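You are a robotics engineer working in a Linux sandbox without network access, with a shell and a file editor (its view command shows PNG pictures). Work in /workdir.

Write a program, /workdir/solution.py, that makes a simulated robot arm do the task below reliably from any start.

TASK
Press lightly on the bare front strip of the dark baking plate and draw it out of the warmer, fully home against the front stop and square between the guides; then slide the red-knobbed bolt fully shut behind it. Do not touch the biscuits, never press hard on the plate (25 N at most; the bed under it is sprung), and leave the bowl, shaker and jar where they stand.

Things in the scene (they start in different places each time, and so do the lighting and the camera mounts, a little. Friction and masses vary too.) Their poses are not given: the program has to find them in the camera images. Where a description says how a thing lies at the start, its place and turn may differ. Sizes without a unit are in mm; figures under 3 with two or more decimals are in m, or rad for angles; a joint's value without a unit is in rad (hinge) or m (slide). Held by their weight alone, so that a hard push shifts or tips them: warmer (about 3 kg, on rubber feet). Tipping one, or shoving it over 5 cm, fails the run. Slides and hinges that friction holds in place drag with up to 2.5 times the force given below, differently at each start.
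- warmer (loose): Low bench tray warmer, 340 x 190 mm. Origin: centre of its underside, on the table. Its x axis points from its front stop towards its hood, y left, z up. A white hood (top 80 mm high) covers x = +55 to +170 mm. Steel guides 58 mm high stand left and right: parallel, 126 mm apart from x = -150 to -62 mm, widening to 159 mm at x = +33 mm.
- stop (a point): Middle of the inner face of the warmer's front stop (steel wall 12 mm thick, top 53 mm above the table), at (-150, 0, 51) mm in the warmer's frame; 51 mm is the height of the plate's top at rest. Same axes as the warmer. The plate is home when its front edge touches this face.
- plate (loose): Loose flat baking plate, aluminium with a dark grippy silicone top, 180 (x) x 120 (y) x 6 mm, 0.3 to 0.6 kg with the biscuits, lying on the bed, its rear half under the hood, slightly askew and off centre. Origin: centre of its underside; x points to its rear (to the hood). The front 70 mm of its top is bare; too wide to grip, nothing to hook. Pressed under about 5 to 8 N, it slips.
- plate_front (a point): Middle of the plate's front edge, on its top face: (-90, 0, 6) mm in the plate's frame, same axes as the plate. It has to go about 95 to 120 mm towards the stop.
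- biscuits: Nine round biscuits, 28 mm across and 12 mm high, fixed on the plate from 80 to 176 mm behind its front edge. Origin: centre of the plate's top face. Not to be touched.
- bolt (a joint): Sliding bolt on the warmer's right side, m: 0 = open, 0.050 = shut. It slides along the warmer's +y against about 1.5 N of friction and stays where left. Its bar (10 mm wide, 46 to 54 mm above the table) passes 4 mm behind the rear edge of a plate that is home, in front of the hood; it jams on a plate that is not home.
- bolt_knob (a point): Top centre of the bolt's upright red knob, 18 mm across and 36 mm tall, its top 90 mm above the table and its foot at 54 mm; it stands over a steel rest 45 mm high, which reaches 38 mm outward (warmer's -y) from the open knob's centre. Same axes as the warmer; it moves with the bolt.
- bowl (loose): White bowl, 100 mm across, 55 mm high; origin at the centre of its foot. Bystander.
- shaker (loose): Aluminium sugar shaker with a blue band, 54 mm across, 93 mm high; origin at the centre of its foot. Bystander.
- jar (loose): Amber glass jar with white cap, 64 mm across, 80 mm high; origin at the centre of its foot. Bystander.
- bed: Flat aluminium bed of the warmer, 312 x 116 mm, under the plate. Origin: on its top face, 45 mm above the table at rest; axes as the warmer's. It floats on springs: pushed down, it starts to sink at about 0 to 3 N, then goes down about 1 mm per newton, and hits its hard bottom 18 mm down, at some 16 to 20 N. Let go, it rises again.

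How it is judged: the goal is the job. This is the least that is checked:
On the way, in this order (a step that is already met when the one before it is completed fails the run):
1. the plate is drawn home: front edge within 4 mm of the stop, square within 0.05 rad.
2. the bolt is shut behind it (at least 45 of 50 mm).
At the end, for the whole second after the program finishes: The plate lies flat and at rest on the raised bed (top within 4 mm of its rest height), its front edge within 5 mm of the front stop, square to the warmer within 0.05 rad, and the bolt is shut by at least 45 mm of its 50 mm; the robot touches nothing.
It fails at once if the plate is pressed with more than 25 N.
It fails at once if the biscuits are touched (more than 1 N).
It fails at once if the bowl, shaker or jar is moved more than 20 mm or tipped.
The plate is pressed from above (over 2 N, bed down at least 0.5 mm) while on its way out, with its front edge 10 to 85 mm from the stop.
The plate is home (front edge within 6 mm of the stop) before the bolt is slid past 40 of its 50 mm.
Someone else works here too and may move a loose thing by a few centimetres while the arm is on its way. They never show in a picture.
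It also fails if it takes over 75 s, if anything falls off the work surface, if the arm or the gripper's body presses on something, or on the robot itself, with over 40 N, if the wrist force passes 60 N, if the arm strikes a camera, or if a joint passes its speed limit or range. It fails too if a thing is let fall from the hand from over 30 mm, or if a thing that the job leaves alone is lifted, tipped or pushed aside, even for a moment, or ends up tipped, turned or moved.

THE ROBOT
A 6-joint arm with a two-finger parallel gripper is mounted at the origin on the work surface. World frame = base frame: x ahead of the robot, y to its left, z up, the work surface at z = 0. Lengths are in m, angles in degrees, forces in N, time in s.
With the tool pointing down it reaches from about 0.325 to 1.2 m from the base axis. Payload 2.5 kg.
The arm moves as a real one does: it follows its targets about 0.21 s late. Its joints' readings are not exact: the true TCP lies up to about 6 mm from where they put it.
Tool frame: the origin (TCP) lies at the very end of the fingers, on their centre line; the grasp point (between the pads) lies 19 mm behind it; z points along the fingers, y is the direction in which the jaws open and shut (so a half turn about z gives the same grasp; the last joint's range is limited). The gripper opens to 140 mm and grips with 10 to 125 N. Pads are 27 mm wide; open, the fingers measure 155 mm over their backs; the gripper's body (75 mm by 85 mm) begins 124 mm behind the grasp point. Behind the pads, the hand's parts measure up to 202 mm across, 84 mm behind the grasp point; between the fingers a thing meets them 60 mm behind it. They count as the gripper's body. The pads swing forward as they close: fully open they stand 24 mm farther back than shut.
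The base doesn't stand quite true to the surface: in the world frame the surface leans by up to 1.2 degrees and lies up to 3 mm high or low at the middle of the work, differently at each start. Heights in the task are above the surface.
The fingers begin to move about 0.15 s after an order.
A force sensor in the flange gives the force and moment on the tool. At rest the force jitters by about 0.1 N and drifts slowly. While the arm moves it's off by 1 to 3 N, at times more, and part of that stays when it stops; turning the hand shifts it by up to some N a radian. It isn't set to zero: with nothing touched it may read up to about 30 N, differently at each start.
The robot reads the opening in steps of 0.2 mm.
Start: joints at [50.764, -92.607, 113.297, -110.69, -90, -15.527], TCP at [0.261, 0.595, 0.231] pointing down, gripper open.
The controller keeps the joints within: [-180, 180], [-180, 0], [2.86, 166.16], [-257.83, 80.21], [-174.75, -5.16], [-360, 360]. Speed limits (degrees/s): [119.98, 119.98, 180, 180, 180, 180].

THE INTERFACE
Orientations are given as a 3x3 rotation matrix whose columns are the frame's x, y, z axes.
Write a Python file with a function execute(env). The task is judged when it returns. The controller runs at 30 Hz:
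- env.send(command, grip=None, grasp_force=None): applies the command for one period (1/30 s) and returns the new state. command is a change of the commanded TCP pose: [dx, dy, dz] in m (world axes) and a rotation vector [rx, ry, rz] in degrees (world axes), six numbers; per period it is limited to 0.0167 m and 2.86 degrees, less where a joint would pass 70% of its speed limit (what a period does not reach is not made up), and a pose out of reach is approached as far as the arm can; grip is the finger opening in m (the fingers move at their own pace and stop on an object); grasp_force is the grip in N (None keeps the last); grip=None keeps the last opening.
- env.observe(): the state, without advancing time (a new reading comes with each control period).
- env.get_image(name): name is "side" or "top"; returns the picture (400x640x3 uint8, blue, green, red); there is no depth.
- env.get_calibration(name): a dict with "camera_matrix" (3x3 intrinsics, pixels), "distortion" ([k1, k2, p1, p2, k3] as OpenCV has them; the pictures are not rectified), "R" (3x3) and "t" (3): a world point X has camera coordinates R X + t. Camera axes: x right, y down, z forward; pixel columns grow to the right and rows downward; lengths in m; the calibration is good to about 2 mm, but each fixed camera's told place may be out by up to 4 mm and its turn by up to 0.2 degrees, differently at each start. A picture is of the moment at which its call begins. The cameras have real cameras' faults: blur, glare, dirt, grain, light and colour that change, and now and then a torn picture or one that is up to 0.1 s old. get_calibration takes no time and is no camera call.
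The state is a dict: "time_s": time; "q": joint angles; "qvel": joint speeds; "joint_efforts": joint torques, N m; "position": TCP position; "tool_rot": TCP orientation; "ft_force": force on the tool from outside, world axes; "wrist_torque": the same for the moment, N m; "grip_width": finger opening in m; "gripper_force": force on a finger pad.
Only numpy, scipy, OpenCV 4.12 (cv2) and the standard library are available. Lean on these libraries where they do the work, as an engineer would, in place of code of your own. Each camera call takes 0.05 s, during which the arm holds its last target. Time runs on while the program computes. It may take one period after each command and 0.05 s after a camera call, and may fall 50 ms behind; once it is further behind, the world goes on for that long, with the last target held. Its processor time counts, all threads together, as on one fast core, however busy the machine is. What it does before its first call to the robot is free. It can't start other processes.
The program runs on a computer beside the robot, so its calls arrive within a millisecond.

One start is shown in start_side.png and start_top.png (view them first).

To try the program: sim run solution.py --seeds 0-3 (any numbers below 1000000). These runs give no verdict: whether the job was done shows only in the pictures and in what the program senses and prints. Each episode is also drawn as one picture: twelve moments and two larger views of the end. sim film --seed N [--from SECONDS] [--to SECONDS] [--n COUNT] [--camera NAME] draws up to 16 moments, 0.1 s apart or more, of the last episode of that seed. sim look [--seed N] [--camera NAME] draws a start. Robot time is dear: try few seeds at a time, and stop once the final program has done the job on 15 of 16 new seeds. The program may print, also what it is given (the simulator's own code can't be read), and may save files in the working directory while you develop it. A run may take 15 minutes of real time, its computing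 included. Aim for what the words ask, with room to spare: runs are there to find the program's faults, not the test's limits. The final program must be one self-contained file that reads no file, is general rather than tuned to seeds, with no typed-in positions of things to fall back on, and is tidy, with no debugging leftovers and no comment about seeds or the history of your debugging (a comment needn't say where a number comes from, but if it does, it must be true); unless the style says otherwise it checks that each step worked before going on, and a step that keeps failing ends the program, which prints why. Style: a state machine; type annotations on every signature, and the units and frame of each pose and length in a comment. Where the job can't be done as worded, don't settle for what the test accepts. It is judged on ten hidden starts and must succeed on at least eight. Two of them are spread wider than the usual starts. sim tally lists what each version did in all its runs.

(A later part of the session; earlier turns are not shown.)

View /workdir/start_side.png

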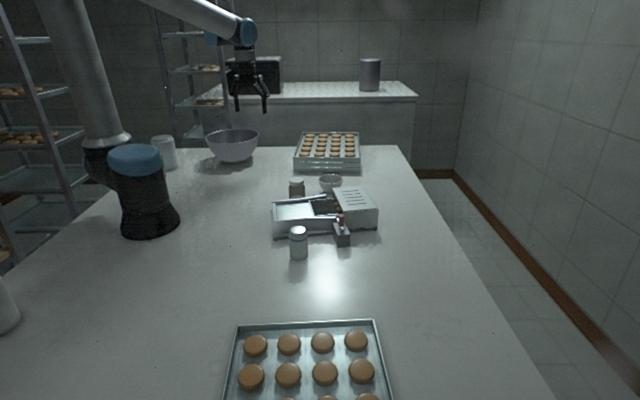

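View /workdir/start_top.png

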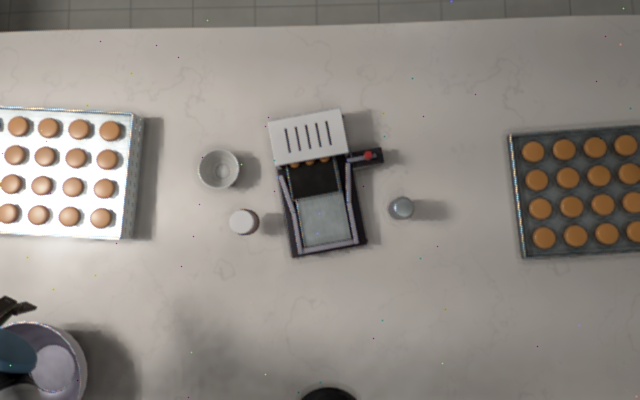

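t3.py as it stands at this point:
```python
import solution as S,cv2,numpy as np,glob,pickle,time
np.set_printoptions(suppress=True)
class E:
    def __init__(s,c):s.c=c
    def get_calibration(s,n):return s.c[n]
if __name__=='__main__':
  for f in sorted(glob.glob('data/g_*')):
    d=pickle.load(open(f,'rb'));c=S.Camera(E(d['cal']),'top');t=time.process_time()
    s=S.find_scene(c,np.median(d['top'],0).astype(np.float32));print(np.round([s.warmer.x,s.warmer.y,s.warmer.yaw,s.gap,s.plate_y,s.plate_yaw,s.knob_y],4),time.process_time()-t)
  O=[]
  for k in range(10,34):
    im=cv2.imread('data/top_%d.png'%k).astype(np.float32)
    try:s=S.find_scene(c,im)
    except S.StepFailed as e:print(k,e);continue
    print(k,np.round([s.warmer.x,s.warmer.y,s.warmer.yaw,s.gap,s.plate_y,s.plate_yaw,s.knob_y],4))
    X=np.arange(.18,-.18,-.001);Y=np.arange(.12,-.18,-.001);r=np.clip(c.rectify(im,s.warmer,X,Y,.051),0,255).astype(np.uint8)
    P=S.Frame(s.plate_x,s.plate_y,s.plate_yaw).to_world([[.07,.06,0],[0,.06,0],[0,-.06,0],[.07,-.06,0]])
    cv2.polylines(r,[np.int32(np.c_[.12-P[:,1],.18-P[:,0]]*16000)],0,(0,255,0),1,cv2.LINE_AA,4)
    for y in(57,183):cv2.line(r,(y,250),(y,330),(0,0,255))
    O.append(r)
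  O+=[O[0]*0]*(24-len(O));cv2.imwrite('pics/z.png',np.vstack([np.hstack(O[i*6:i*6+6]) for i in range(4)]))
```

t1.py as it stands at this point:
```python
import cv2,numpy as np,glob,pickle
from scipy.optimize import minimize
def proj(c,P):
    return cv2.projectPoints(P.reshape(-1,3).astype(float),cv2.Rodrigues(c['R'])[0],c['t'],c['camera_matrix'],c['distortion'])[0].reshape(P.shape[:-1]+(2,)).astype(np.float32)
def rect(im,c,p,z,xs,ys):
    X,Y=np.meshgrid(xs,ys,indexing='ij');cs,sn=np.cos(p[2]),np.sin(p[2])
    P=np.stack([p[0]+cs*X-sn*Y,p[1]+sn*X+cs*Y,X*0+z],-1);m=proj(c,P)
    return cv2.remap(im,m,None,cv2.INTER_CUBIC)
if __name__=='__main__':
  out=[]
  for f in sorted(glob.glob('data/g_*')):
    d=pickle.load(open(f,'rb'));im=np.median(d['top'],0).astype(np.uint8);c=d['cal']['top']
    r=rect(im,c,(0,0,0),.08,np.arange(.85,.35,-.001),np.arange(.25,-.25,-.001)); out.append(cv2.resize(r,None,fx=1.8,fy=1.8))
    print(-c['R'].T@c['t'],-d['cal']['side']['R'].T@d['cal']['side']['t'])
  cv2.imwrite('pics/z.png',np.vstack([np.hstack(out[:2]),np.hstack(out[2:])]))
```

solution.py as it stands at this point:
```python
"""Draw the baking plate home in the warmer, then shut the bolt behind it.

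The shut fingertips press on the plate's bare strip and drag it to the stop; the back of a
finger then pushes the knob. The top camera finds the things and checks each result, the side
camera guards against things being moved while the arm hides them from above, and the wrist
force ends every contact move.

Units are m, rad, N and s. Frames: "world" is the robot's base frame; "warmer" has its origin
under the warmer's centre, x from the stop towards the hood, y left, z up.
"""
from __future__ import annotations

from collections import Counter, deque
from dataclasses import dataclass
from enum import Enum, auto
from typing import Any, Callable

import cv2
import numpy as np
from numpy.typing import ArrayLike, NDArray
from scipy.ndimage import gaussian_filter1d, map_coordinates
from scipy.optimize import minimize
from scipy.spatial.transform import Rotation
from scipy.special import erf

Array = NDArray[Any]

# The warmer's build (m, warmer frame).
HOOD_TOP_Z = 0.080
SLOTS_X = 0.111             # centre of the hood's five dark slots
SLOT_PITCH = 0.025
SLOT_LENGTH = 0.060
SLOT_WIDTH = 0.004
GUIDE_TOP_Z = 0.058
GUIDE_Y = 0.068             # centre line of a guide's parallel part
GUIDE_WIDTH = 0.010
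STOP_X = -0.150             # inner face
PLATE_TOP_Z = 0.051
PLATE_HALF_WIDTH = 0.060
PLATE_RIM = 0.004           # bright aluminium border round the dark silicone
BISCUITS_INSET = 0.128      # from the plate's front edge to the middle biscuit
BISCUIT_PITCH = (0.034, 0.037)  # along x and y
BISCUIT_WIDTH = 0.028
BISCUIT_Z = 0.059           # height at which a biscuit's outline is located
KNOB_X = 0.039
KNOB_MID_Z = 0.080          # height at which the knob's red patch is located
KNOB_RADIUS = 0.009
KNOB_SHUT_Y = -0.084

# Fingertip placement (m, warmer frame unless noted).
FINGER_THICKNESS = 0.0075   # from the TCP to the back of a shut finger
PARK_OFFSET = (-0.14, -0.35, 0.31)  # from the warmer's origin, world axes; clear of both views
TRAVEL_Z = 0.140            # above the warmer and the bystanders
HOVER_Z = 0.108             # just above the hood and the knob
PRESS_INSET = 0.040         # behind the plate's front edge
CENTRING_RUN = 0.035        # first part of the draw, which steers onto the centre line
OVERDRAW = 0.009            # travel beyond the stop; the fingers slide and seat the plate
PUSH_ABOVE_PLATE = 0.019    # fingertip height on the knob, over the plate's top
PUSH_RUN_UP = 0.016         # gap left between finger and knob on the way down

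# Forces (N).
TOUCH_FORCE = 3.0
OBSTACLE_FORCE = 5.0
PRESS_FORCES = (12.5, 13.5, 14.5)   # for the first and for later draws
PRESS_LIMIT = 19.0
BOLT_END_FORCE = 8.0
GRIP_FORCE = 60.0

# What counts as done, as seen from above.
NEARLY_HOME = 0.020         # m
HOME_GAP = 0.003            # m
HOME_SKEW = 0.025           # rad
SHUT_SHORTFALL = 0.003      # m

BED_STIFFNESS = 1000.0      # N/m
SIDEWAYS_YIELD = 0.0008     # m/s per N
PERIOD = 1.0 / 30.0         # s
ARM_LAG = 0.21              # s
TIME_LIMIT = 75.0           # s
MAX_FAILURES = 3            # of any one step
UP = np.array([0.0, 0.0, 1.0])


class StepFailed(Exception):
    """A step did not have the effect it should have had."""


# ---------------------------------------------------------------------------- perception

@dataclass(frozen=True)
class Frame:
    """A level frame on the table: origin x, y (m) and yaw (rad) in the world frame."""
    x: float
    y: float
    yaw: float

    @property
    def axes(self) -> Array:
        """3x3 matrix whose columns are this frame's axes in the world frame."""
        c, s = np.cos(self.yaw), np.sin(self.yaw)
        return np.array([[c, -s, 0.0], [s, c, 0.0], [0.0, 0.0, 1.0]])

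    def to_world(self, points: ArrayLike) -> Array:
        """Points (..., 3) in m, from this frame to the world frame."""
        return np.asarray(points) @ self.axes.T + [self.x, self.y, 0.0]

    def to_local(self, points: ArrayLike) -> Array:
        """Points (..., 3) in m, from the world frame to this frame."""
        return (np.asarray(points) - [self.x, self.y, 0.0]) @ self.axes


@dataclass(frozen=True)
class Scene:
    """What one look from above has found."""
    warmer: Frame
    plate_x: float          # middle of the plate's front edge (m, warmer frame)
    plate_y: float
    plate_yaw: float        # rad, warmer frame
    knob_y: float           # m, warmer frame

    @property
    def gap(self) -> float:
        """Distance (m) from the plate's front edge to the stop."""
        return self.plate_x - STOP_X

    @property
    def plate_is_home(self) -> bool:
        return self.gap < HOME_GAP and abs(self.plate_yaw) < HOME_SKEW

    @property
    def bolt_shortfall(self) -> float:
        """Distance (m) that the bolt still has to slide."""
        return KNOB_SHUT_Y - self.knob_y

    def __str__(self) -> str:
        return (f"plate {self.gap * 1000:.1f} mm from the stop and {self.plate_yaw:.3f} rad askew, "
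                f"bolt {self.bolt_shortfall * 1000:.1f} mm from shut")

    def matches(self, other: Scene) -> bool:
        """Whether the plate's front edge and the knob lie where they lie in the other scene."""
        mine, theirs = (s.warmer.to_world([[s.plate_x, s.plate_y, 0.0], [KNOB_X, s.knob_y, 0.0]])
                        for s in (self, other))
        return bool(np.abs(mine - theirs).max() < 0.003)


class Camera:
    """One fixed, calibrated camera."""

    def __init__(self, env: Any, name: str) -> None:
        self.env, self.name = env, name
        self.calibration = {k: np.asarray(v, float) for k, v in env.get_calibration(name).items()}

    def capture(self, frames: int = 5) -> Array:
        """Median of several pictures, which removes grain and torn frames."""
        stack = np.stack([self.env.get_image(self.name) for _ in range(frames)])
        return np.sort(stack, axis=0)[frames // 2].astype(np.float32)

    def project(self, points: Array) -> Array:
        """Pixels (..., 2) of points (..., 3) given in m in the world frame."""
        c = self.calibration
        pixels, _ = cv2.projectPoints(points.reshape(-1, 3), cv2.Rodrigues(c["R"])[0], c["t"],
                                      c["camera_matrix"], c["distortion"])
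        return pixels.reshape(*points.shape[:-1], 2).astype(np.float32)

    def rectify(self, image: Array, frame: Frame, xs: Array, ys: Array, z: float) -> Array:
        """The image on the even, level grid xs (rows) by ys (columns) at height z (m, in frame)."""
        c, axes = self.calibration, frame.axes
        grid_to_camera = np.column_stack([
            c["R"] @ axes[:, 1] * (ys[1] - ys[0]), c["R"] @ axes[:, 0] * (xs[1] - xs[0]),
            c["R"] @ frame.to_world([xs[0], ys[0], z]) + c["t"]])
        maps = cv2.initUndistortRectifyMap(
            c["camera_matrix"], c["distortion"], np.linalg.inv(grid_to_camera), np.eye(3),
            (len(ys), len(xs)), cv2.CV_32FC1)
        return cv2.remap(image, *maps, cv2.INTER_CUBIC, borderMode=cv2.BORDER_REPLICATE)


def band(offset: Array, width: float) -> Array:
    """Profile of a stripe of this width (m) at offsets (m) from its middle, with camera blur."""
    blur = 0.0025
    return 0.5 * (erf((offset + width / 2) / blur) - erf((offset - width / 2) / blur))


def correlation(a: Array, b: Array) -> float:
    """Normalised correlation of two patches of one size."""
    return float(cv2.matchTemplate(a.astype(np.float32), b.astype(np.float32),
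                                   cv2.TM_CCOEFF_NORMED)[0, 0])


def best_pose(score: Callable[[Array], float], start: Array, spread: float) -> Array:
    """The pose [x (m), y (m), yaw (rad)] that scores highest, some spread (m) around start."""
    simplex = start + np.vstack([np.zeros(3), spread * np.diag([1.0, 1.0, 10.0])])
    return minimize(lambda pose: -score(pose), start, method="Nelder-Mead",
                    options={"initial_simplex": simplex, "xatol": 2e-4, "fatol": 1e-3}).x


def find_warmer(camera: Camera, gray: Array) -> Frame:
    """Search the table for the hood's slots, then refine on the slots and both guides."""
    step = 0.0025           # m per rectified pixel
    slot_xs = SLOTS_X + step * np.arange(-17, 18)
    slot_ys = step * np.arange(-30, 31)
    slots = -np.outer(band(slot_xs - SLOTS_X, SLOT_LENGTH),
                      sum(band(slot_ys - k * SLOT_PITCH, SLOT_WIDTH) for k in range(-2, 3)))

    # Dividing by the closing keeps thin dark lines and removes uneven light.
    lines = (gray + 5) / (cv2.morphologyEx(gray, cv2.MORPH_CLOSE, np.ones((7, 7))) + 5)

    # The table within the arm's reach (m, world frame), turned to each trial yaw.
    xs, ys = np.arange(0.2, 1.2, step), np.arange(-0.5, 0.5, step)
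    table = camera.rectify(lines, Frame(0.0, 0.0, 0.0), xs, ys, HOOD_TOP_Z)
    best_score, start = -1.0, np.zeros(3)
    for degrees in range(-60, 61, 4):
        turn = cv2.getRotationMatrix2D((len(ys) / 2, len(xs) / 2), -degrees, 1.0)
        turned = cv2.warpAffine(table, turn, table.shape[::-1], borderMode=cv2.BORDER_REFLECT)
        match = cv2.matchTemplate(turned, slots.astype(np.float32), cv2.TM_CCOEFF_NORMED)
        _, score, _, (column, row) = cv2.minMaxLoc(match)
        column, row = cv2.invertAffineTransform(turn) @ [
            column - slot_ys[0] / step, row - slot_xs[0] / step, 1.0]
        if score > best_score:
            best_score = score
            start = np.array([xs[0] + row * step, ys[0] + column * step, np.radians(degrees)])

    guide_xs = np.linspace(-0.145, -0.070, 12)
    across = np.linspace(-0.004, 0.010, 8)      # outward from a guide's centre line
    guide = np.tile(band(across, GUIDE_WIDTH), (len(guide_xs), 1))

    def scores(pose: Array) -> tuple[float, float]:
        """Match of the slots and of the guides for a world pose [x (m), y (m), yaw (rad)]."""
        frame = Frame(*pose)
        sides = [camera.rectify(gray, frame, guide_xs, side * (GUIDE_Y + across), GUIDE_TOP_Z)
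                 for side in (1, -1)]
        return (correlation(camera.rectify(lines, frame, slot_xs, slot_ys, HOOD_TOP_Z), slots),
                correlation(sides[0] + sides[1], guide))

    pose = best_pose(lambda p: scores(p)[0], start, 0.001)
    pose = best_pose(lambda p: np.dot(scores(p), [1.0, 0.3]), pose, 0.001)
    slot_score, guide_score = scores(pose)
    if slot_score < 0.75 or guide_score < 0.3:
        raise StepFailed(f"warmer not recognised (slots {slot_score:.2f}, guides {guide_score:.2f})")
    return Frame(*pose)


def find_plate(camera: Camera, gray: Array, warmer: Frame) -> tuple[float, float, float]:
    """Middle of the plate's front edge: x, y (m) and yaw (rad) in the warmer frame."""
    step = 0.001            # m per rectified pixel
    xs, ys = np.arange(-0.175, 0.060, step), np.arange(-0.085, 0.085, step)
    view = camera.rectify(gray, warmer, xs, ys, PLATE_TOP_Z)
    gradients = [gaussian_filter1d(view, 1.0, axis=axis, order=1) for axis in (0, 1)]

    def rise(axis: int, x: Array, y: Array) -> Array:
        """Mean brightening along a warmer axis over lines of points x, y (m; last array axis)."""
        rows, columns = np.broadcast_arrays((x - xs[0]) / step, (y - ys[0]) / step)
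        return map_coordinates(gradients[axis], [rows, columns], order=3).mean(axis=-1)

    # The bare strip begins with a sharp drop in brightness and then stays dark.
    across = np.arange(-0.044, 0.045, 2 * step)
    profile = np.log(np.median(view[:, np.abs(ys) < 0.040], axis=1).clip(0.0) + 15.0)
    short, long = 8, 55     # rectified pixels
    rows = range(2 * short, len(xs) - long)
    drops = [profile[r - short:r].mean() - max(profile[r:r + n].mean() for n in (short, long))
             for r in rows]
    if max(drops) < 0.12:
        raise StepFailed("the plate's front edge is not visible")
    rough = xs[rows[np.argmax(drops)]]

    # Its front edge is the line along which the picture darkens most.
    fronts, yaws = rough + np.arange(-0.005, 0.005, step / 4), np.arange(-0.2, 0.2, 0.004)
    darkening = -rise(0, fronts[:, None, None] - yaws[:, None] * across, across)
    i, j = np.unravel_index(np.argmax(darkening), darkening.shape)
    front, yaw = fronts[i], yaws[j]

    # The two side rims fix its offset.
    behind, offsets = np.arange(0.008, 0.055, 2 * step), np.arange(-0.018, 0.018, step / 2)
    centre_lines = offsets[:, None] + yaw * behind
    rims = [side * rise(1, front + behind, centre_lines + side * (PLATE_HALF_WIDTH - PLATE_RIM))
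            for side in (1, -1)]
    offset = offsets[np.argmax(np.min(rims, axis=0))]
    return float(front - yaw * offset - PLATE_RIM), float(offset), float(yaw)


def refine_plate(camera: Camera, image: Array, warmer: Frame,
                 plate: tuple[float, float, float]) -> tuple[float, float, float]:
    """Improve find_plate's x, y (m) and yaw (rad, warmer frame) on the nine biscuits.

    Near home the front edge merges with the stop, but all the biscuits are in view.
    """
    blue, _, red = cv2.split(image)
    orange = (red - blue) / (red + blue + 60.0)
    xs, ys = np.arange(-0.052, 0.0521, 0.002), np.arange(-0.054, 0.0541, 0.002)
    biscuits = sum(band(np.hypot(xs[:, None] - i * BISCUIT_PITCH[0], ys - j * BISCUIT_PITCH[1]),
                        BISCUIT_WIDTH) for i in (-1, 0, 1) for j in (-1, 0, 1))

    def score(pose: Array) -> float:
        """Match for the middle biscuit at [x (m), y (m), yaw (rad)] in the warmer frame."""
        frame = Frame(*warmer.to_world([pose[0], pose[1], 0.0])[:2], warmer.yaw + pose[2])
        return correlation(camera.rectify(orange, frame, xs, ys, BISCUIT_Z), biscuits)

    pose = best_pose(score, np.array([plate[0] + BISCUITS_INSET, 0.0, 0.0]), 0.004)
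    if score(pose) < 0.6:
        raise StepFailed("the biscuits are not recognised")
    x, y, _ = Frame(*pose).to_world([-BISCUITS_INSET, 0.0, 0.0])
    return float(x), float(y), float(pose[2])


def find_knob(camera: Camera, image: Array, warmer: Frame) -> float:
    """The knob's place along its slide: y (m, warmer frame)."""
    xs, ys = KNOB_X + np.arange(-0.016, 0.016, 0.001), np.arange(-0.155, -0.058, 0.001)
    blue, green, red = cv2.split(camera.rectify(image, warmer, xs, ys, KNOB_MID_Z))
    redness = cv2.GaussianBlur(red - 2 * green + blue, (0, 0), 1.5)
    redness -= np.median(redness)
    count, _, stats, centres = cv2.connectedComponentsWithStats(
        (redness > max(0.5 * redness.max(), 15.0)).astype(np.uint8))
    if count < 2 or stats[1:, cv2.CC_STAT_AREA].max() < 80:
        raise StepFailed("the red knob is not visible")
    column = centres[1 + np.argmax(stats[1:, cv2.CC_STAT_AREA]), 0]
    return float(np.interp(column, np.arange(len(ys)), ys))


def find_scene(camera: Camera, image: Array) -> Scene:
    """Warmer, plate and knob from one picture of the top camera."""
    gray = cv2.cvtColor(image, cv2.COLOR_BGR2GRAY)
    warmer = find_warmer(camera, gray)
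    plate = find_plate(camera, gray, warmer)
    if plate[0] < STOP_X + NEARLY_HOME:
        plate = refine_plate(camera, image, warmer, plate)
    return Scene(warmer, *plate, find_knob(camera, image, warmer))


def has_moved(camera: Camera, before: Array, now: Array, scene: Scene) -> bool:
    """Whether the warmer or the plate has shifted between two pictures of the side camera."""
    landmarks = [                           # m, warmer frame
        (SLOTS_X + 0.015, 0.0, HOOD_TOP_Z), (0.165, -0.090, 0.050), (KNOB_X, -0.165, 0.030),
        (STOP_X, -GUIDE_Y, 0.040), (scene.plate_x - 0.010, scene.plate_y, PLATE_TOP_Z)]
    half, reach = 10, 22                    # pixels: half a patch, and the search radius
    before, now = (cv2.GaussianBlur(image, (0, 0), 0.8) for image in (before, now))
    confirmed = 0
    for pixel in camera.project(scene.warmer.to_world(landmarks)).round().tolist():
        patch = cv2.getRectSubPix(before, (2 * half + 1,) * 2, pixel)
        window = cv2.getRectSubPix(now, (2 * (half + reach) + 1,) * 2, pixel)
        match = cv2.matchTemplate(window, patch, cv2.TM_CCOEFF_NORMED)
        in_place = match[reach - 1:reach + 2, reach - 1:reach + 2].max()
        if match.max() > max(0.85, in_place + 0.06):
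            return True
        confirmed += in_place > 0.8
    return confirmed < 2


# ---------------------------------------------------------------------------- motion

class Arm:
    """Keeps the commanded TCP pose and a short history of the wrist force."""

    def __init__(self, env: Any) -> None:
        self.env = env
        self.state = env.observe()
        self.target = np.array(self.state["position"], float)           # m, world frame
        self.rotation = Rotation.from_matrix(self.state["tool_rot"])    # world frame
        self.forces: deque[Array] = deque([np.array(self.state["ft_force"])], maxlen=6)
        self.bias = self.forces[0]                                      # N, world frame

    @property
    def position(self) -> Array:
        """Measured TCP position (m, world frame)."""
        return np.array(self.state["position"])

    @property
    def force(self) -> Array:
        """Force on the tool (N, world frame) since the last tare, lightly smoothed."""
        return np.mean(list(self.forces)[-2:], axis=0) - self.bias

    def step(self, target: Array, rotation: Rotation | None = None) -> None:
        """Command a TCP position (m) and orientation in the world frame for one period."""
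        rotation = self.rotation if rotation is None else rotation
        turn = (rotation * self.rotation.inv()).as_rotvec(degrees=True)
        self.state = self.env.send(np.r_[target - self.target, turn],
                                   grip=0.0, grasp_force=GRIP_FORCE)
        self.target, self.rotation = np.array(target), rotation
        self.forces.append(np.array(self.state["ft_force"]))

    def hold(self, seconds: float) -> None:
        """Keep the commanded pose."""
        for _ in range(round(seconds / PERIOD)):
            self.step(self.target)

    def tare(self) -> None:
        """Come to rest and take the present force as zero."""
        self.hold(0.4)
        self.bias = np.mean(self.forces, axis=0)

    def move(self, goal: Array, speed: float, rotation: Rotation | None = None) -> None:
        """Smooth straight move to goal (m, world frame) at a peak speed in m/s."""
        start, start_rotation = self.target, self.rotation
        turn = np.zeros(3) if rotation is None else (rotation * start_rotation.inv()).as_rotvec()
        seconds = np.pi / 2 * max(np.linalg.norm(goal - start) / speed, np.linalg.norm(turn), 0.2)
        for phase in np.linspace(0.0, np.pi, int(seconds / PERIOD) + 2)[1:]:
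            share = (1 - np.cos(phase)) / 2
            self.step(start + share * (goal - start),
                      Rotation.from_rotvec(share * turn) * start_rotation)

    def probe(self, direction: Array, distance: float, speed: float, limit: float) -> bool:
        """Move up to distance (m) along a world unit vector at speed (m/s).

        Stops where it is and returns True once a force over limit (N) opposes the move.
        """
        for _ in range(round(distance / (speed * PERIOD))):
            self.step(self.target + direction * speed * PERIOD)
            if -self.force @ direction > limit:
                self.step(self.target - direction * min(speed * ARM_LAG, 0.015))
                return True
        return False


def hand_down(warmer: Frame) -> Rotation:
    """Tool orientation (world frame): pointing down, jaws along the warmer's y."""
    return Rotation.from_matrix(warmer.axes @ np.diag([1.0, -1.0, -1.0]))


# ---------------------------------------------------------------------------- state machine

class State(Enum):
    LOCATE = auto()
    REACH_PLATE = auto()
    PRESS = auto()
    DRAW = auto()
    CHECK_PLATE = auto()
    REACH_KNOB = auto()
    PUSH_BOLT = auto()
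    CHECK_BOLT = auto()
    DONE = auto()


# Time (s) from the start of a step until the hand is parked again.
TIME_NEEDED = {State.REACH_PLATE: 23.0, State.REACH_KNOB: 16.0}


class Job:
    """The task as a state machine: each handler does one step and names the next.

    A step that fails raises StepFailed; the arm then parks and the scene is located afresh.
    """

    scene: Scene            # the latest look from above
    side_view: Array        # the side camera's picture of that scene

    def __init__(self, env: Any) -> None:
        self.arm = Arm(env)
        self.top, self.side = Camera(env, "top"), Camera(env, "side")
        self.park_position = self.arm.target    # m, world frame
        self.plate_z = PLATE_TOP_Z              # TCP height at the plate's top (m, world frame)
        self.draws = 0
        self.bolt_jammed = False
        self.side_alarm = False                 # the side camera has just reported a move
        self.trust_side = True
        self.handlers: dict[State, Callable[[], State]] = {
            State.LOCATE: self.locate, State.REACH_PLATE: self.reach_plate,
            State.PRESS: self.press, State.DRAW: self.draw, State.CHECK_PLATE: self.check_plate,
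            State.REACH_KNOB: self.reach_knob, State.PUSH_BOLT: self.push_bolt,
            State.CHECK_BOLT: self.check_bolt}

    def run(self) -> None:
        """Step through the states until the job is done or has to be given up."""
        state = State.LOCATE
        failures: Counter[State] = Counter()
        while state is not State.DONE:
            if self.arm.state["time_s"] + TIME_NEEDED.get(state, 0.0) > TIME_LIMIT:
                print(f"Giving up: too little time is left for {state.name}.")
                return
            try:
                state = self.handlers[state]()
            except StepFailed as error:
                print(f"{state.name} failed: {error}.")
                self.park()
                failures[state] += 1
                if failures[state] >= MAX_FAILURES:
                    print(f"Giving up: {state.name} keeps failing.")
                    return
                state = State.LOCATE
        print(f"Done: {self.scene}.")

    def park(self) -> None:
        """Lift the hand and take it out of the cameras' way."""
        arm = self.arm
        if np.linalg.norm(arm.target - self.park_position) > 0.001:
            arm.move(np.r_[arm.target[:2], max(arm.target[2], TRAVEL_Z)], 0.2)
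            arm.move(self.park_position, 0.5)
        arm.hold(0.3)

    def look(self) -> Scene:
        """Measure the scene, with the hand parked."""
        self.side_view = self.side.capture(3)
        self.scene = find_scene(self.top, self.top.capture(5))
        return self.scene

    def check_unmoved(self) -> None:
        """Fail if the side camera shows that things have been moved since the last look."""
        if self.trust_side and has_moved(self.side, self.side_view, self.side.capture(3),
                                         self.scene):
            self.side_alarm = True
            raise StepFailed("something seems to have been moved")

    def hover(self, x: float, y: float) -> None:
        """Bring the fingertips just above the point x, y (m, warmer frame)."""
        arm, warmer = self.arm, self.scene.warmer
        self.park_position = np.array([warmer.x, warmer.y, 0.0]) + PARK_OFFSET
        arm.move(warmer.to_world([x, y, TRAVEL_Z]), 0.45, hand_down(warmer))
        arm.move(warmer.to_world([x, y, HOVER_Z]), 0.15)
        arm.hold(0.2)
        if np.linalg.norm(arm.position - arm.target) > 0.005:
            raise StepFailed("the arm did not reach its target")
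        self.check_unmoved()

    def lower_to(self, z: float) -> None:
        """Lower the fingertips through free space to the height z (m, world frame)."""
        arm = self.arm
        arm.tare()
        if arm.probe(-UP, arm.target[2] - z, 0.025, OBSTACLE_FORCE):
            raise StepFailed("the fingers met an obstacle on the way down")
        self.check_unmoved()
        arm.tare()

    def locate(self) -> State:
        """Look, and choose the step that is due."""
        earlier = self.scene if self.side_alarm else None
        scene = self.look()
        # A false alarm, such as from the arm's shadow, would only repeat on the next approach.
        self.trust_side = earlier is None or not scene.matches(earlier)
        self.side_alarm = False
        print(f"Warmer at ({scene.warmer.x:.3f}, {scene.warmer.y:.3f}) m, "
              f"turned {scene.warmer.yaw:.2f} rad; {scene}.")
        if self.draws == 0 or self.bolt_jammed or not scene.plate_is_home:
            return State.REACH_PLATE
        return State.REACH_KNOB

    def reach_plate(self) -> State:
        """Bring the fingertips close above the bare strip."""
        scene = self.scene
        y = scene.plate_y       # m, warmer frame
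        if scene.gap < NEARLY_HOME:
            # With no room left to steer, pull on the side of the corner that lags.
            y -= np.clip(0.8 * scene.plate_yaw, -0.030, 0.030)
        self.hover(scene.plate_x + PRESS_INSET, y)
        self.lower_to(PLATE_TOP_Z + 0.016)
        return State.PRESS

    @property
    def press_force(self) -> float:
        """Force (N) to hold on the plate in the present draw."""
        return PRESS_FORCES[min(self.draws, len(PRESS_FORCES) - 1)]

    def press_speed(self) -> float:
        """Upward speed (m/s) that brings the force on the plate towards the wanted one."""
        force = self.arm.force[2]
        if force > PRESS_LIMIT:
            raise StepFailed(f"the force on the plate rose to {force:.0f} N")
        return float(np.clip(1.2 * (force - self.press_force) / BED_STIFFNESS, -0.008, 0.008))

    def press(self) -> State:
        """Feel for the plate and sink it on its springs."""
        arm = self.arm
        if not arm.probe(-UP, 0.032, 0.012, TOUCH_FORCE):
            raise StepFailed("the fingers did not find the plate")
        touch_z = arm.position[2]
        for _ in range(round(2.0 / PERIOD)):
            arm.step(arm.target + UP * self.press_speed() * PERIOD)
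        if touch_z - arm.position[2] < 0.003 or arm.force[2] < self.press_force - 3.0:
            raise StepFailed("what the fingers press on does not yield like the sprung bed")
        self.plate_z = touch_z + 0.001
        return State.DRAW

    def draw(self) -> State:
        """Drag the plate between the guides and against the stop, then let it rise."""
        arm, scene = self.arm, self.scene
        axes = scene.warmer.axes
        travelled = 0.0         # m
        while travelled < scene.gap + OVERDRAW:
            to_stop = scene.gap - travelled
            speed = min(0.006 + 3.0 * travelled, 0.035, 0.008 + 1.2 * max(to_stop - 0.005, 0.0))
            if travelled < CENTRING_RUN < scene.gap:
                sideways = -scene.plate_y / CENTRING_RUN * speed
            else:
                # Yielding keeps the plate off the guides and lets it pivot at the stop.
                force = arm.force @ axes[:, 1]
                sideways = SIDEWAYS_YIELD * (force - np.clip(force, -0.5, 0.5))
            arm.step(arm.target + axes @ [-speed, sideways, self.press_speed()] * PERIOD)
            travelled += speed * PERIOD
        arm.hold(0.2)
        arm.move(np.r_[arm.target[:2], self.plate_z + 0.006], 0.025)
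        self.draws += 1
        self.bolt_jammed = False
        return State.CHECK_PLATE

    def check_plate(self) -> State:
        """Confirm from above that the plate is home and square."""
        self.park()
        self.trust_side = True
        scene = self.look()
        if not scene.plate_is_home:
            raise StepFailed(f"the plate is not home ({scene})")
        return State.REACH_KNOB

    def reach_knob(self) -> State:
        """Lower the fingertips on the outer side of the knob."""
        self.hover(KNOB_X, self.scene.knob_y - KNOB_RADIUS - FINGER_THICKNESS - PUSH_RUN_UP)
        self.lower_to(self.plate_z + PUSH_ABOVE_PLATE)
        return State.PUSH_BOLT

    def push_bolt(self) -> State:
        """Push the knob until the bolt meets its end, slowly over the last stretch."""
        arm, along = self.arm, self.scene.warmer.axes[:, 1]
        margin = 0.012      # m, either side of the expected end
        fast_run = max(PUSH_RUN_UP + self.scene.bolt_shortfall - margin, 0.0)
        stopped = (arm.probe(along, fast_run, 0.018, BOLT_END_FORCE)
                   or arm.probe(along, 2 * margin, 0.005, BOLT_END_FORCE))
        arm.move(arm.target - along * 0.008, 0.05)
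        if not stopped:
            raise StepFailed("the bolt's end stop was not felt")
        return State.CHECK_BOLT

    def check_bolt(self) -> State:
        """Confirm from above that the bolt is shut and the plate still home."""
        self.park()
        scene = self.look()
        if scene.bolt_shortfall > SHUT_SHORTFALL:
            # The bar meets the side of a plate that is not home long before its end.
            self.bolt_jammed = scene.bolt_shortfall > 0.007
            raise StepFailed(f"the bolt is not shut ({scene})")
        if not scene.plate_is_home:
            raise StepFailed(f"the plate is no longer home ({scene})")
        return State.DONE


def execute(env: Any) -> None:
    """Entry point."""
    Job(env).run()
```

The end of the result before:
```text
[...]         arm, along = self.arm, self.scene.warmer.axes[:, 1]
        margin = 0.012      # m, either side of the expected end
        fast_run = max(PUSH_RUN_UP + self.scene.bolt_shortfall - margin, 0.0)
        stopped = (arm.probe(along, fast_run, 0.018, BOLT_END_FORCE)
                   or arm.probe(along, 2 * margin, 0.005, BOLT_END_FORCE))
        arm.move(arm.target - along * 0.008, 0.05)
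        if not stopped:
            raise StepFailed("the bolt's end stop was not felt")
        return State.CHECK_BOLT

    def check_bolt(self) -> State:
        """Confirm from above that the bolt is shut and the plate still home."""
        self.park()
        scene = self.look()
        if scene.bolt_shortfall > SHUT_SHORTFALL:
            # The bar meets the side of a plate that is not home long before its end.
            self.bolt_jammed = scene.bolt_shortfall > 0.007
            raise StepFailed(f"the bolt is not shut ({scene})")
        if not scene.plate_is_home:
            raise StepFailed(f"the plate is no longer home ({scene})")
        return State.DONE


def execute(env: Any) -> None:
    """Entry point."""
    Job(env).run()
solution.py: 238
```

```bash
cd /workdir; for s in $(seq 40 89); do f=$(sim look --seed $s --camera top | sed 's/picture: //'); mv $f data/top_$s.png; done
cat > t9.py <<'E'
import cv2,numpy as np,glob,pickle,types,sys
src=open('solution.py').read().replace("    if slot_score <","    LOG['slot']=slot_score;LOG['guide']=guide_score\n    if slot_score <").replace("    if max(drops) <","    LOG['drop']=max(drops)\n    if max(drops) <").replace("    if score(pose) <","    LOG['bis']=score(pose)\n    if score(pose) <").replace("    if count < 2","    LOG['red']=redness.max();LOG['area']=stats[1:,4].max()\n    if count < 2")
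S=types.ModuleType('S');sys.modules['S']=S;S.LOG={};exec(src,S.__dict__)
from t3 import E
d=pickle.load(open(sorted(glob.glob('data/g_*'))[-1],'rb'));c=S.Camera(E(d['cal']),'top');A=[];O=[]
for f in sorted(glob.glob('data/top_*')):
    im=cv2.imread(f).astype(np.float32)
    try:s=S.find_scene(c,im)
    except S.StepFailed as e:print(f,e);continue
    A.append(dict(S.LOG,gap=s.gap,y=s.plate_y,yaw=s.plate_yaw,k=s.knob_y,wx=s.warmer.x,wy=s.warmer.y,wyaw=s.warmer.yaw))
for k in A[0]:v=np.sort([a[k] for a in A]);print(k,v[:3].round(3),v[-3:].round(3))
B=[]
for f in glob.glob('*/r_*'):
    L=pickle.load(open(f,'rb'));S.find_scene(S.Camera(E(L['cal']),'top'),np.median([i for n,t,i in L['im'] if n=='top'][-4:-1],0).astype(np.float32));B.append(dict(S.LOG))
for k in B[0]:v=np.sort([a[k] for a in B]);print('home',k,v[:3].round(3))
E
python3 t9.py
```

```text
slot [0.899 0.902 0.907] [0.993 0.995 0.995]
guide [0.891 0.894 0.896] [0.995 0.995 0.996]
drop [0.421 0.425 0.438] [1.094 1.102 1.228]
red [34.169 44.321 59.868] [133.28  143.486 146.896]
area [202 214 217] [316 325 338]
gap [0.107 0.107 0.108] [0.122 0.122 0.122]
y [-0.007 -0.006 -0.006] [0.009 0.009 0.01 ]
yaw [-0.072 -0.06  -0.06 ] [0.056 0.056 0.06 ]
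k [-0.136 -0.135 -0.134] [-0.125 -0.125 -0.125]
wx [0.503 0.508 0.526] [0.627 0.629 0.633]
wy [-0.17  -0.148 -0.139] [0.162 0.178 0.18 ]
wyaw [-0.301 -0.273 -0.265] [0.271 0.286 0.303]
home slot [0.981 0.982 0.983]
home guide [0.973 0.975 0.979]
home drop [0.372 0.467 0.65 ]
home red [75.916 79.116 84.274]
home area [201 219 220]
home bis [0.735 0.767 0.78 ]
```

```bash
cd /workdir; python3 - <<'E'
s=open('solution.py').read()
a=s.index("\n    def to_local");b=s.index("\n\n@dataclass(frozen=True)\nclass Scene")
s=s[:a]+s[b:]
s=s.replace("force ends every contact move.","force regulates the press and finds the bolt's end stop.")
s=s.replace('f"warmer not recognised (slots','f"no warmer found (slots').replace("score(pose) < 0.6","score(pose) < 0.5").replace("redness.max(), 15.0","redness.max(), 10.0")
s=s.replace("    blur = 0.0025\n","    blur = 0.0025           # m\n")
s=s.replace("    guide_xs = np.linspace(-0.145, -0.070, 12)\n    across = np.linspace(-0.004, 0.010, 8)      # outward","    guide_xs = np.linspace(-0.145, -0.070, 12)  # m, warmer frame\n    across = np.linspace(-0.004, 0.010, 8)      # m, outward")
s=s.replace("    step = 0.001            # m per rectified pixel\n","    step = 0.001            # m per rectified pixel; all grids here are in m, warmer frame\n")
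s=s.replace("    xs, ys = np.arange(-0.052, 0.0521","    # A grid about the middle biscuit (m, the plate's axes).\n    xs, ys = np.arange(-0.052, 0.0521")
s=s.replace("    xs, ys = KNOB_X + np.arange","    # A grid over the whole slide (m, warmer frame).\n    xs, ys = KNOB_X + np.arange")
s=s.replace("    def plate_is_home(self) -> bool:\n","    def plate_is_home(self) -> bool:\n        \"\"\"Whether the plate lies against the stop and square.\"\"\"\n")
s=s.replace("direction * min(speed * ARM_LAG, 0.015))","direction * speed * ARM_LAG)")
open('solution.py','w').write(s)
E
sed -n 98,112p solution.py; sim run solution.py --seeds 100-107
```

```text
    def axes(self) -> Array:
        """3x3 matrix whose columns are this frame's axes in the world frame."""
        c, s = np.cos(self.yaw), np.sin(self.yaw)
        return np.array([[c, -s, 0.0], [s, c, 0.0], [0.0, 0.0, 1.0]])

    def to_world(self, points: ArrayLike) -> Array:
        """Points (..., 3) in m, from this frame to the world frame."""
        return np.asarray(points) @ self.axes.T + [self.x, self.y, 0.0]


@dataclass(frozen=True)
class Scene:
    """What one look from above has found."""
    warmer: Frame
    plate_x: float          # middle of the plate's front edge (m, warmer frame)
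seed 100: ran (35.45 s, 0.32 s of it while the program computed)
  peaks (forces smoothed over 0.04 s; joint_speed as a share of its limit): {'wrist_N': 16.6, 'joint_speed': 0.42}
  printed:
    Warmer at (0.567, -0.000) m, turned -0.27 rad; plate 118.4 mm from the stop and 0.048 rad askew, bolt 45.2 mm from shut.
    Done: plate -0.0 mm from the stop and -0.002 rad askew, bolt 0.5 mm from shut.
seed 101: ran (35.08 s, 0.31 s of it while the program computed)
  peaks (forces smoothed over 0.04 s; joint_speed as a share of its limit): {'wrist_N': 16.32, 'joint_speed': 0.42}
  printed:
    Warmer at (0.583, 0.082) m, turned -0.02 rad; plate 119.0 mm from the stop and 0.000 rad askew, bolt 50.0 mm from shut.
    Done: plate 0.6 mm from the stop and -0.008 rad askew, bolt 0.3 mm from shut.
seed 102: ran (34.04 s, 0.24 s of it while the program computed)
  peaks (forces smoothed over 0.04 s; joint_speed as a share of its limit): {'wrist_N': 16.92, 'joint_speed': 0.39}
  printed:
    Warmer at (0.616, 0.048) m, turned -0.12 rad; plate 114.8 mm from the stop and 0.004 rad askew, bolt 49.5 mm from shut.
    Done: plate -0.2 mm from the stop and -0.008 rad askew, bolt 0.7 mm from shut.
seed 103: ran (34.92 s, 0.25 s of it while the program computed)
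  peaks (forces smoothed over 0.04 s; joint_speed as a share of its limit): {'wrist_N': 17.85, 'joint_speed': 0.43}
  printed:
    Warmer at (0.590, -0.087) m, turned 0.22 rad; plate 117.4 mm from the stop and 0.024 rad askew, bolt 48.9 mm from shut.
    Done: plate 0.5 mm from the stop and 0.015 rad askew, bolt 0.3 mm from shut.
seed 104: ran (33.84 s, 0.28 s of it while the program computed)
  peaks (forces smoothed over 0.04 s; joint_speed as a share of its limit): {'wrist_N': 17.23, 'joint_speed': 0.45}
  printed:
    Warmer at (0.577, 0.105) m, turned -0.22 rad; plate 111.1 mm from the stop and -0.012 rad askew, bolt 48.6 mm from shut.
    Done: plate -0.7 mm from the stop and 0.000 rad askew, bolt -0.1 mm from shut.
seed 105: ran (32.31 s, 0.28 s of it while the program computed)
  peaks (forces smoothed over 0.04 s; joint_speed as a share of its limit): {'wrist_N': 18.46, 'joint_speed': 0.49}
  printed:
    Warmer at (0.549, 0.167) m, turned -0.00 rad; plate 110.8 mm from the stop and 0.008 rad askew, bolt 47.1 mm from shut.
    Done: plate 0.1 mm from the stop and 0.008 rad askew, bolt 0.4 mm from shut.
seed 106: ran (35.67 s, 0.3 s of it while the program computed)
  peaks (forces smoothed over 0.04 s; joint_speed as a share of its limit): {'wrist_N': 17.28, 'joint_speed': 0.41}
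  printed:
    Warmer at (0.579, -0.003) m, turned -0.02 rad; plate 119.2 mm from the stop and -0.040 rad askew, bolt 48.8 mm from shut.
    Done: plate 0.7 mm from the stop and 0.012 rad askew, bolt 0.3 mm from shut.
seed 107: ran (35.03 s, 0.29 s of it while the program computed)
  peaks (forces smoothed over 0.04 s; joint_speed as a share of its limit): {'wrist_N': 16.78, 'joint_speed': 0.4}
  printed:
    Warmer at (0.623, 0.091) m, turned -0.23 rad; plate 110.0 mm from the stop and -0.004 rad askew, bolt 47.7 mm from shut.
    Done: plate 0.2 mm from the stop and -0.007 rad askew, bolt -0.3 mm from shut.
seed 100 drawn, picture: /workdir/pics/film_29_100.png
seed 101 drawn, picture: /workdir/pics/film_29_101.png
seed 102 drawn, picture: /workdir/pics/film_29_102.png
seed 103 drawn, picture: /workdir/pics/film_29_103.png
seed 104 drawn, picture: /workdir/pics/film_29_104.png
seed 105 drawn, picture: /workdir/pics/film_29_105.png
seed 106 drawn, picture: /workdir/pics/film_29_106.png
seed 107 drawn, picture: /workdir/pics/film_29_107.png
8 run
```

```bash
cd /workdir; sim run solution.py --seeds 108-115 | grep -v drawn; python3 - <<'E'
import cv2,glob,numpy as np
O=[]
for s in range(100,116):
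    im=cv2.imread(glob.glob('pics/film_*_%d.png'%s)[0])[675:,:600][70:350,130:470];im=cv2.resize(im,None,fx=1.45,fy=1.45,interpolation=cv2.INTER_CUBIC);cv2.putText(im,str(s),(5,20),0,.7,(0,0,255),2);O.append(im)
cv2.imwrite('pics/z.png',np.vstack([np.hstack(O[i:i+4]) for i in range(0,16,4)]))
E
sim tally | tail -25
```

View /workdir/pics/z.png

```text
seed 108: ran (34.36 s, 0.29 s of it while the program computed)
  peaks (forces smoothed over 0.04 s; joint_speed as a share of its limit): {'wrist_N': 16.66, 'joint_speed': 0.39}
  printed:
    Warmer at (0.609, 0.095) m, turned 0.23 rad; plate 112.2 mm from the stop and -0.020 rad askew, bolt 48.4 mm from shut.
    Done: plate -0.5 mm from the stop and 0.001 rad askew, bolt 1.0 mm from shut.
seed 109: ran (35.31 s, 0.28 s of it while the program computed)
  peaks (forces smoothed over 0.04 s; joint_speed as a share of its limit): {'wrist_N': 17.03, 'joint_speed': 0.41}
  printed:
    Warmer at (0.582, 0.020) m, turned -0.10 rad; plate 113.8 mm from the stop and 0.004 rad askew, bolt 50.4 mm from shut.
    Done: plate 2.2 mm from the stop and -0.024 rad askew, bolt 0.4 mm from shut.
seed 110: ran (33.7 s, 0.3 s of it while the program computed)
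  peaks (forces smoothed over 0.04 s; joint_speed as a share of its limit): {'wrist_N': 16.87, 'joint_speed': 0.43}
  printed:
    Warmer at (0.591, 0.120) m, turned 0.00 rad; plate 108.9 mm from the stop and 0.028 rad askew, bolt 46.2 mm from shut.
    Done: plate 1.0 mm from the stop and 0.019 rad askew, bolt 0.5 mm from shut.
seed 111: ran (34.63 s, 0.3 s of it while the program computed)
  peaks (forces smoothed over 0.04 s; joint_speed as a share of its limit): {'wrist_N': 17.51, 'joint_speed': 0.42}
  printed:
    Warmer at (0.581, -0.008) m, turned -0.24 rad; plate 108.8 mm from the stop and -0.036 rad askew, bolt 49.9 mm from shut.
    Done: plate -0.0 mm from the stop and 0.001 rad askew, bolt 0.8 mm from shut.
seed 112: ran (33.4 s, 0.23 s of it while the program computed)
  peaks (forces smoothed over 0.04 s; joint_speed as a share of its limit): {'wrist_N': 16.66, 'joint_speed': 0.47}
  printed:
    Warmer at (0.548, 0.086) m, turned -0.29 rad; plate 107.3 mm from the stop and -0.028 rad askew, bolt 48.9 mm from shut.
    Done: plate 0.5 mm from the stop and -0.004 rad askew, bolt 0.2 mm from shut.
seed 113: ran (33.43 s, 0.23 s of it while the program computed)
  peaks (forces smoothed over 0.04 s; joint_speed as a share of its limit): {'wrist_N': 17.44, 'joint_speed': 0.42}
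  printed:
    Warmer at (0.576, 0.005) m, turned -0.28 rad; plate 116.7 mm from the stop and -0.016 rad askew, bolt 48.1 mm from shut.
    Done: plate -0.2 mm from the stop and -0.004 rad askew, bolt 0.1 mm from shut.
seed 114: ran (42.4 s, 0.4 s of it while the program computed)
  peaks (forces smoothed over 0.04 s; joint_speed as a share of its limit): {'wrist_N': 18.36, 'joint_speed': 0.48}
  printed:
    Warmer at (0.543, -0.168) m, turned 0.13 rad; plate 114.0 mm from the stop and -0.004 rad askew, bolt 45.3 mm from shut.
    REACH_KNOB failed: something seems to have been moved.
    Warmer at (0.543, -0.168) m, turned 0.12 rad; plate 0.6 mm from the stop and 0.001 rad askew, bolt 45.3 mm from shut.
    Done: plate 0.8 mm from the stop and 0.000 rad askew, bolt 0.9 mm from shut.
seed 115: ran (35.49 s, 0.26 s of it while the program computed)
  peaks (forces smoothed over 0.04 s; joint_speed as a share of its limit): {'wrist_N': 17.33, 'joint_speed': 0.43}
  printed:
    Warmer at (0.603, -0.082) m, turned 0.19 rad; plate 105.7 mm from the stop and -0.008 rad askew, bolt 48.3 mm from shut.
    Done: plate 0.8 mm from the stop and -0.001 rad askew, bolt 0.7 mm from shut.
8 run
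version 1, grab.py: 4 runs, on seeds 0-3; peak wrist force 0 N, highest fall 0 mm, largest shift of a thing to be left alone 0 mm
version 2, dev.py: 2 runs, on seeds 0-1; peak wrist force 18 N, highest fall 0 mm, largest shift of a thing to be left alone 0 mm
version 3, dev.py: 6 runs, on seeds 2-7; peak wrist force 17 N, highest fall 0 mm, largest shift of a thing to be left alone 0 mm
version 4, devA.py: 1 runs, on seeds 8; peak wrist force 17 N, highest fall 0 mm, largest shift of a thing to be left alone 0 mm
version 5, devB.py: 1 runs, on seeds 9; peak wrist force 20 N, highest fall 0 mm, largest shift of a thing to be left alone 0 mm
version 6, devB.py: 1 runs, on seeds 9; peak wrist force 19 N, highest fall 0 mm, largest shift of a thing to be left alone 0 mm
version 7, dev.py: 3 runs, on seeds 9,27-28; peak wrist force 20 N, highest fall 0 mm, largest shift of a thing to be left alone 0 mm
version 8, dev.py: 3 runs, on seeds 9,24,28; peak wrist force 19 N, highest fall 0 mm, largest shift of a thing to be left alone 0 mm
version 9, solution.py as it stands: 16 runs, on seeds 100-115; peak wrist force 18 N, highest fall 0 mm, largest shift of a thing to be left alone 0 mm
```

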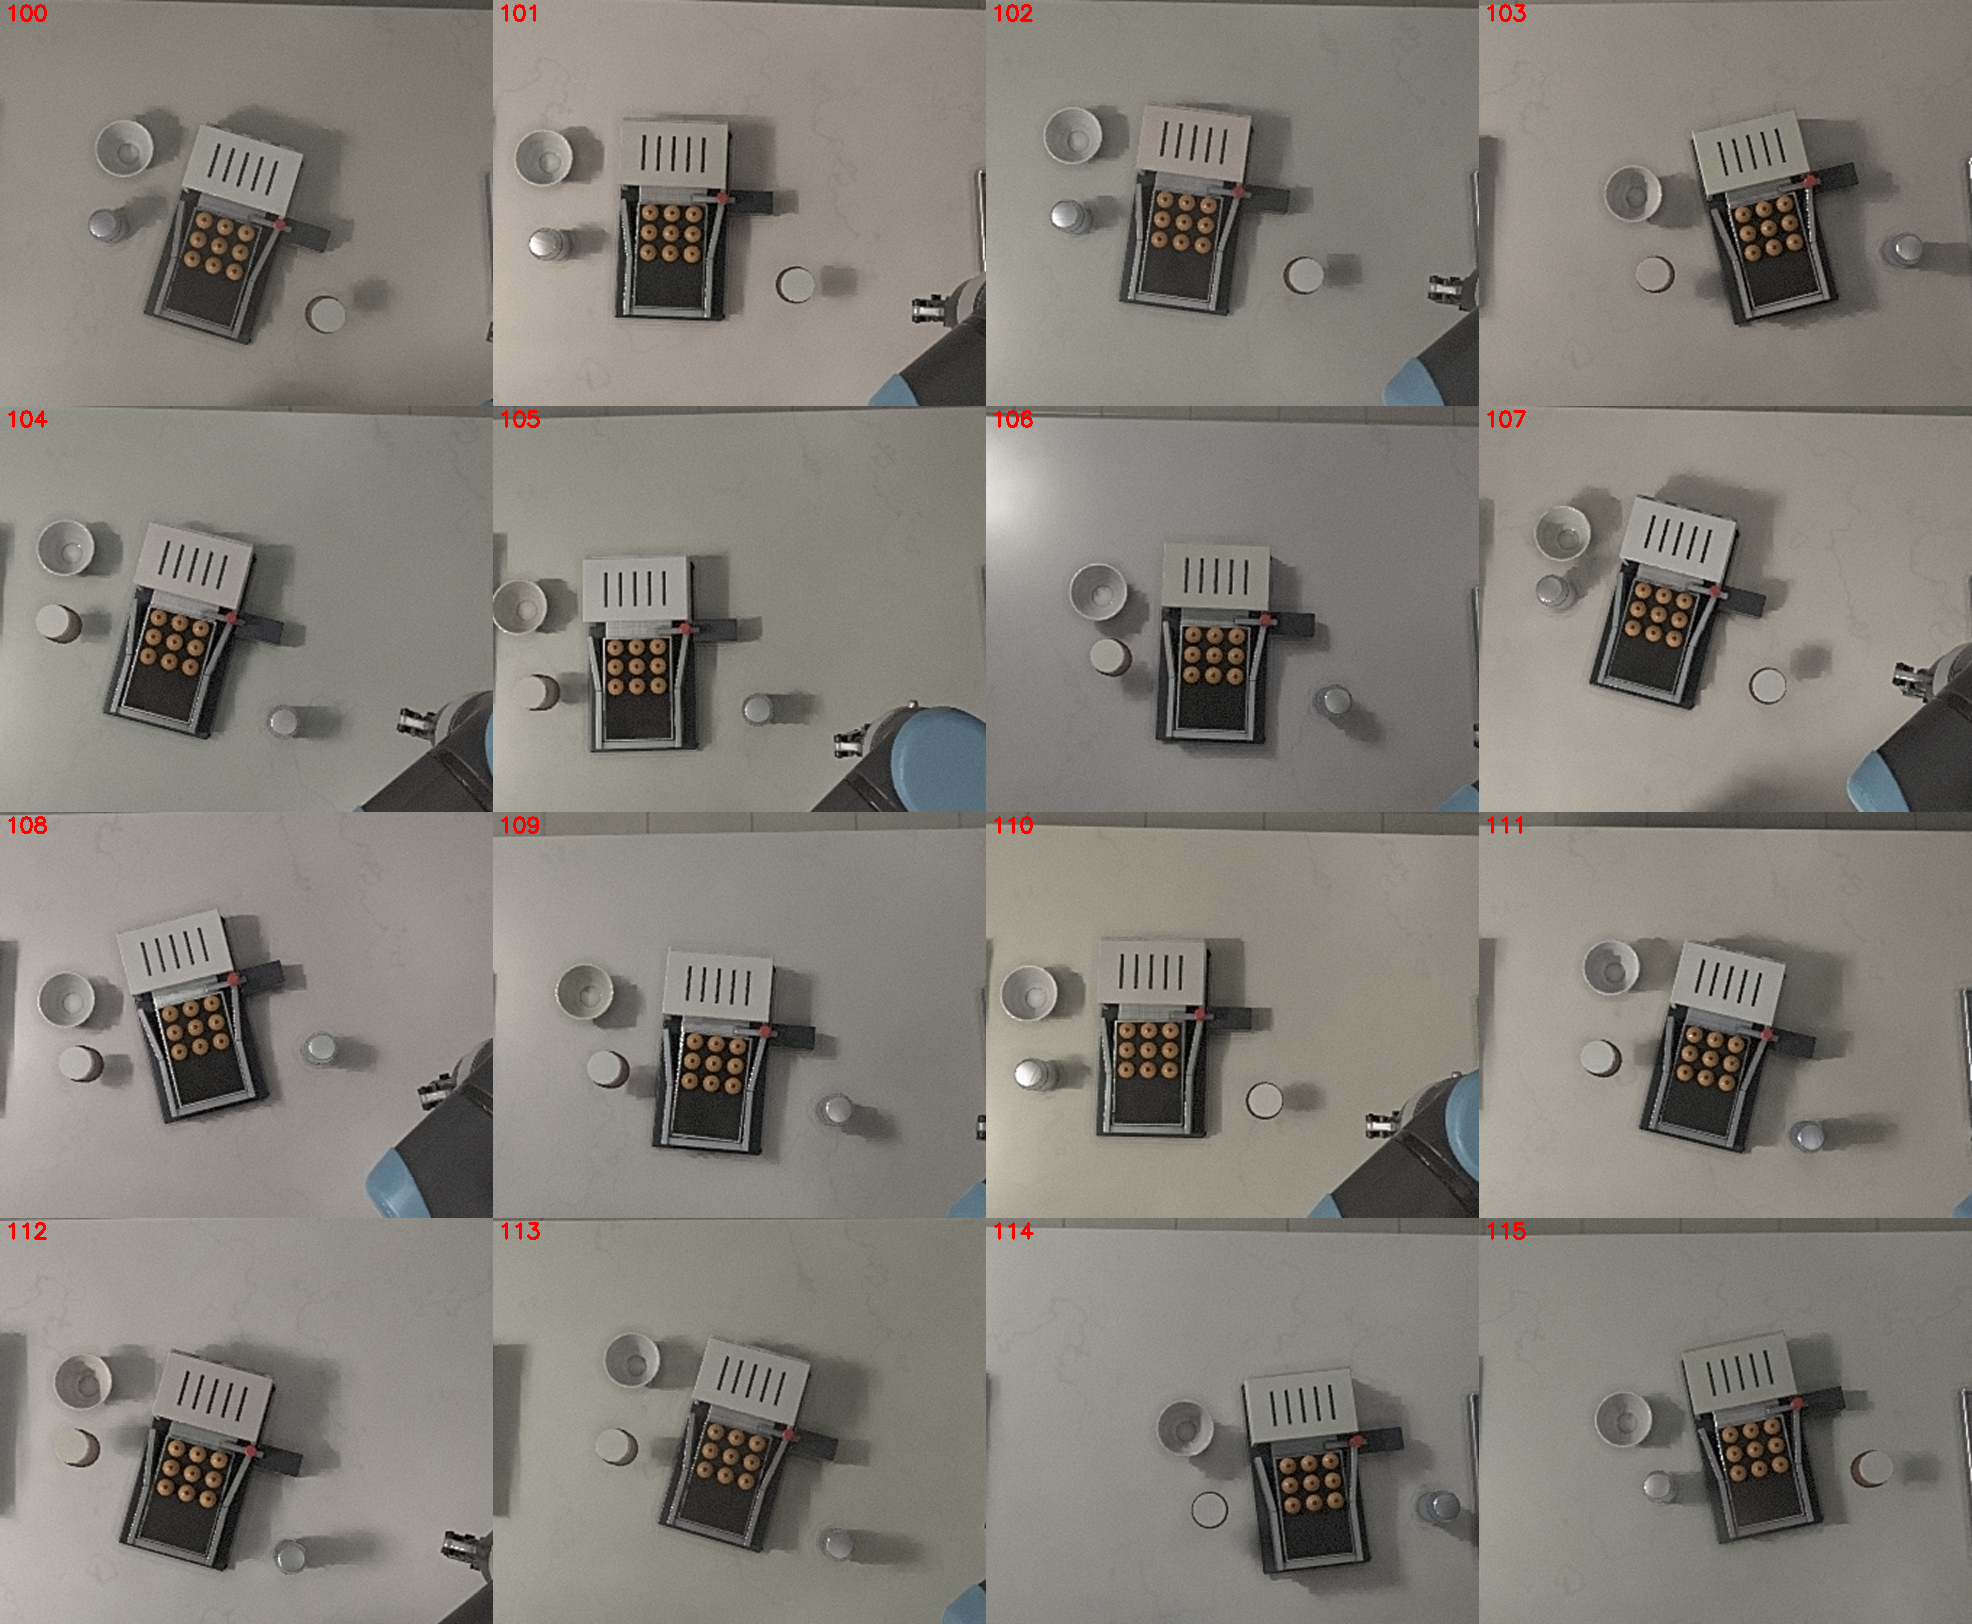

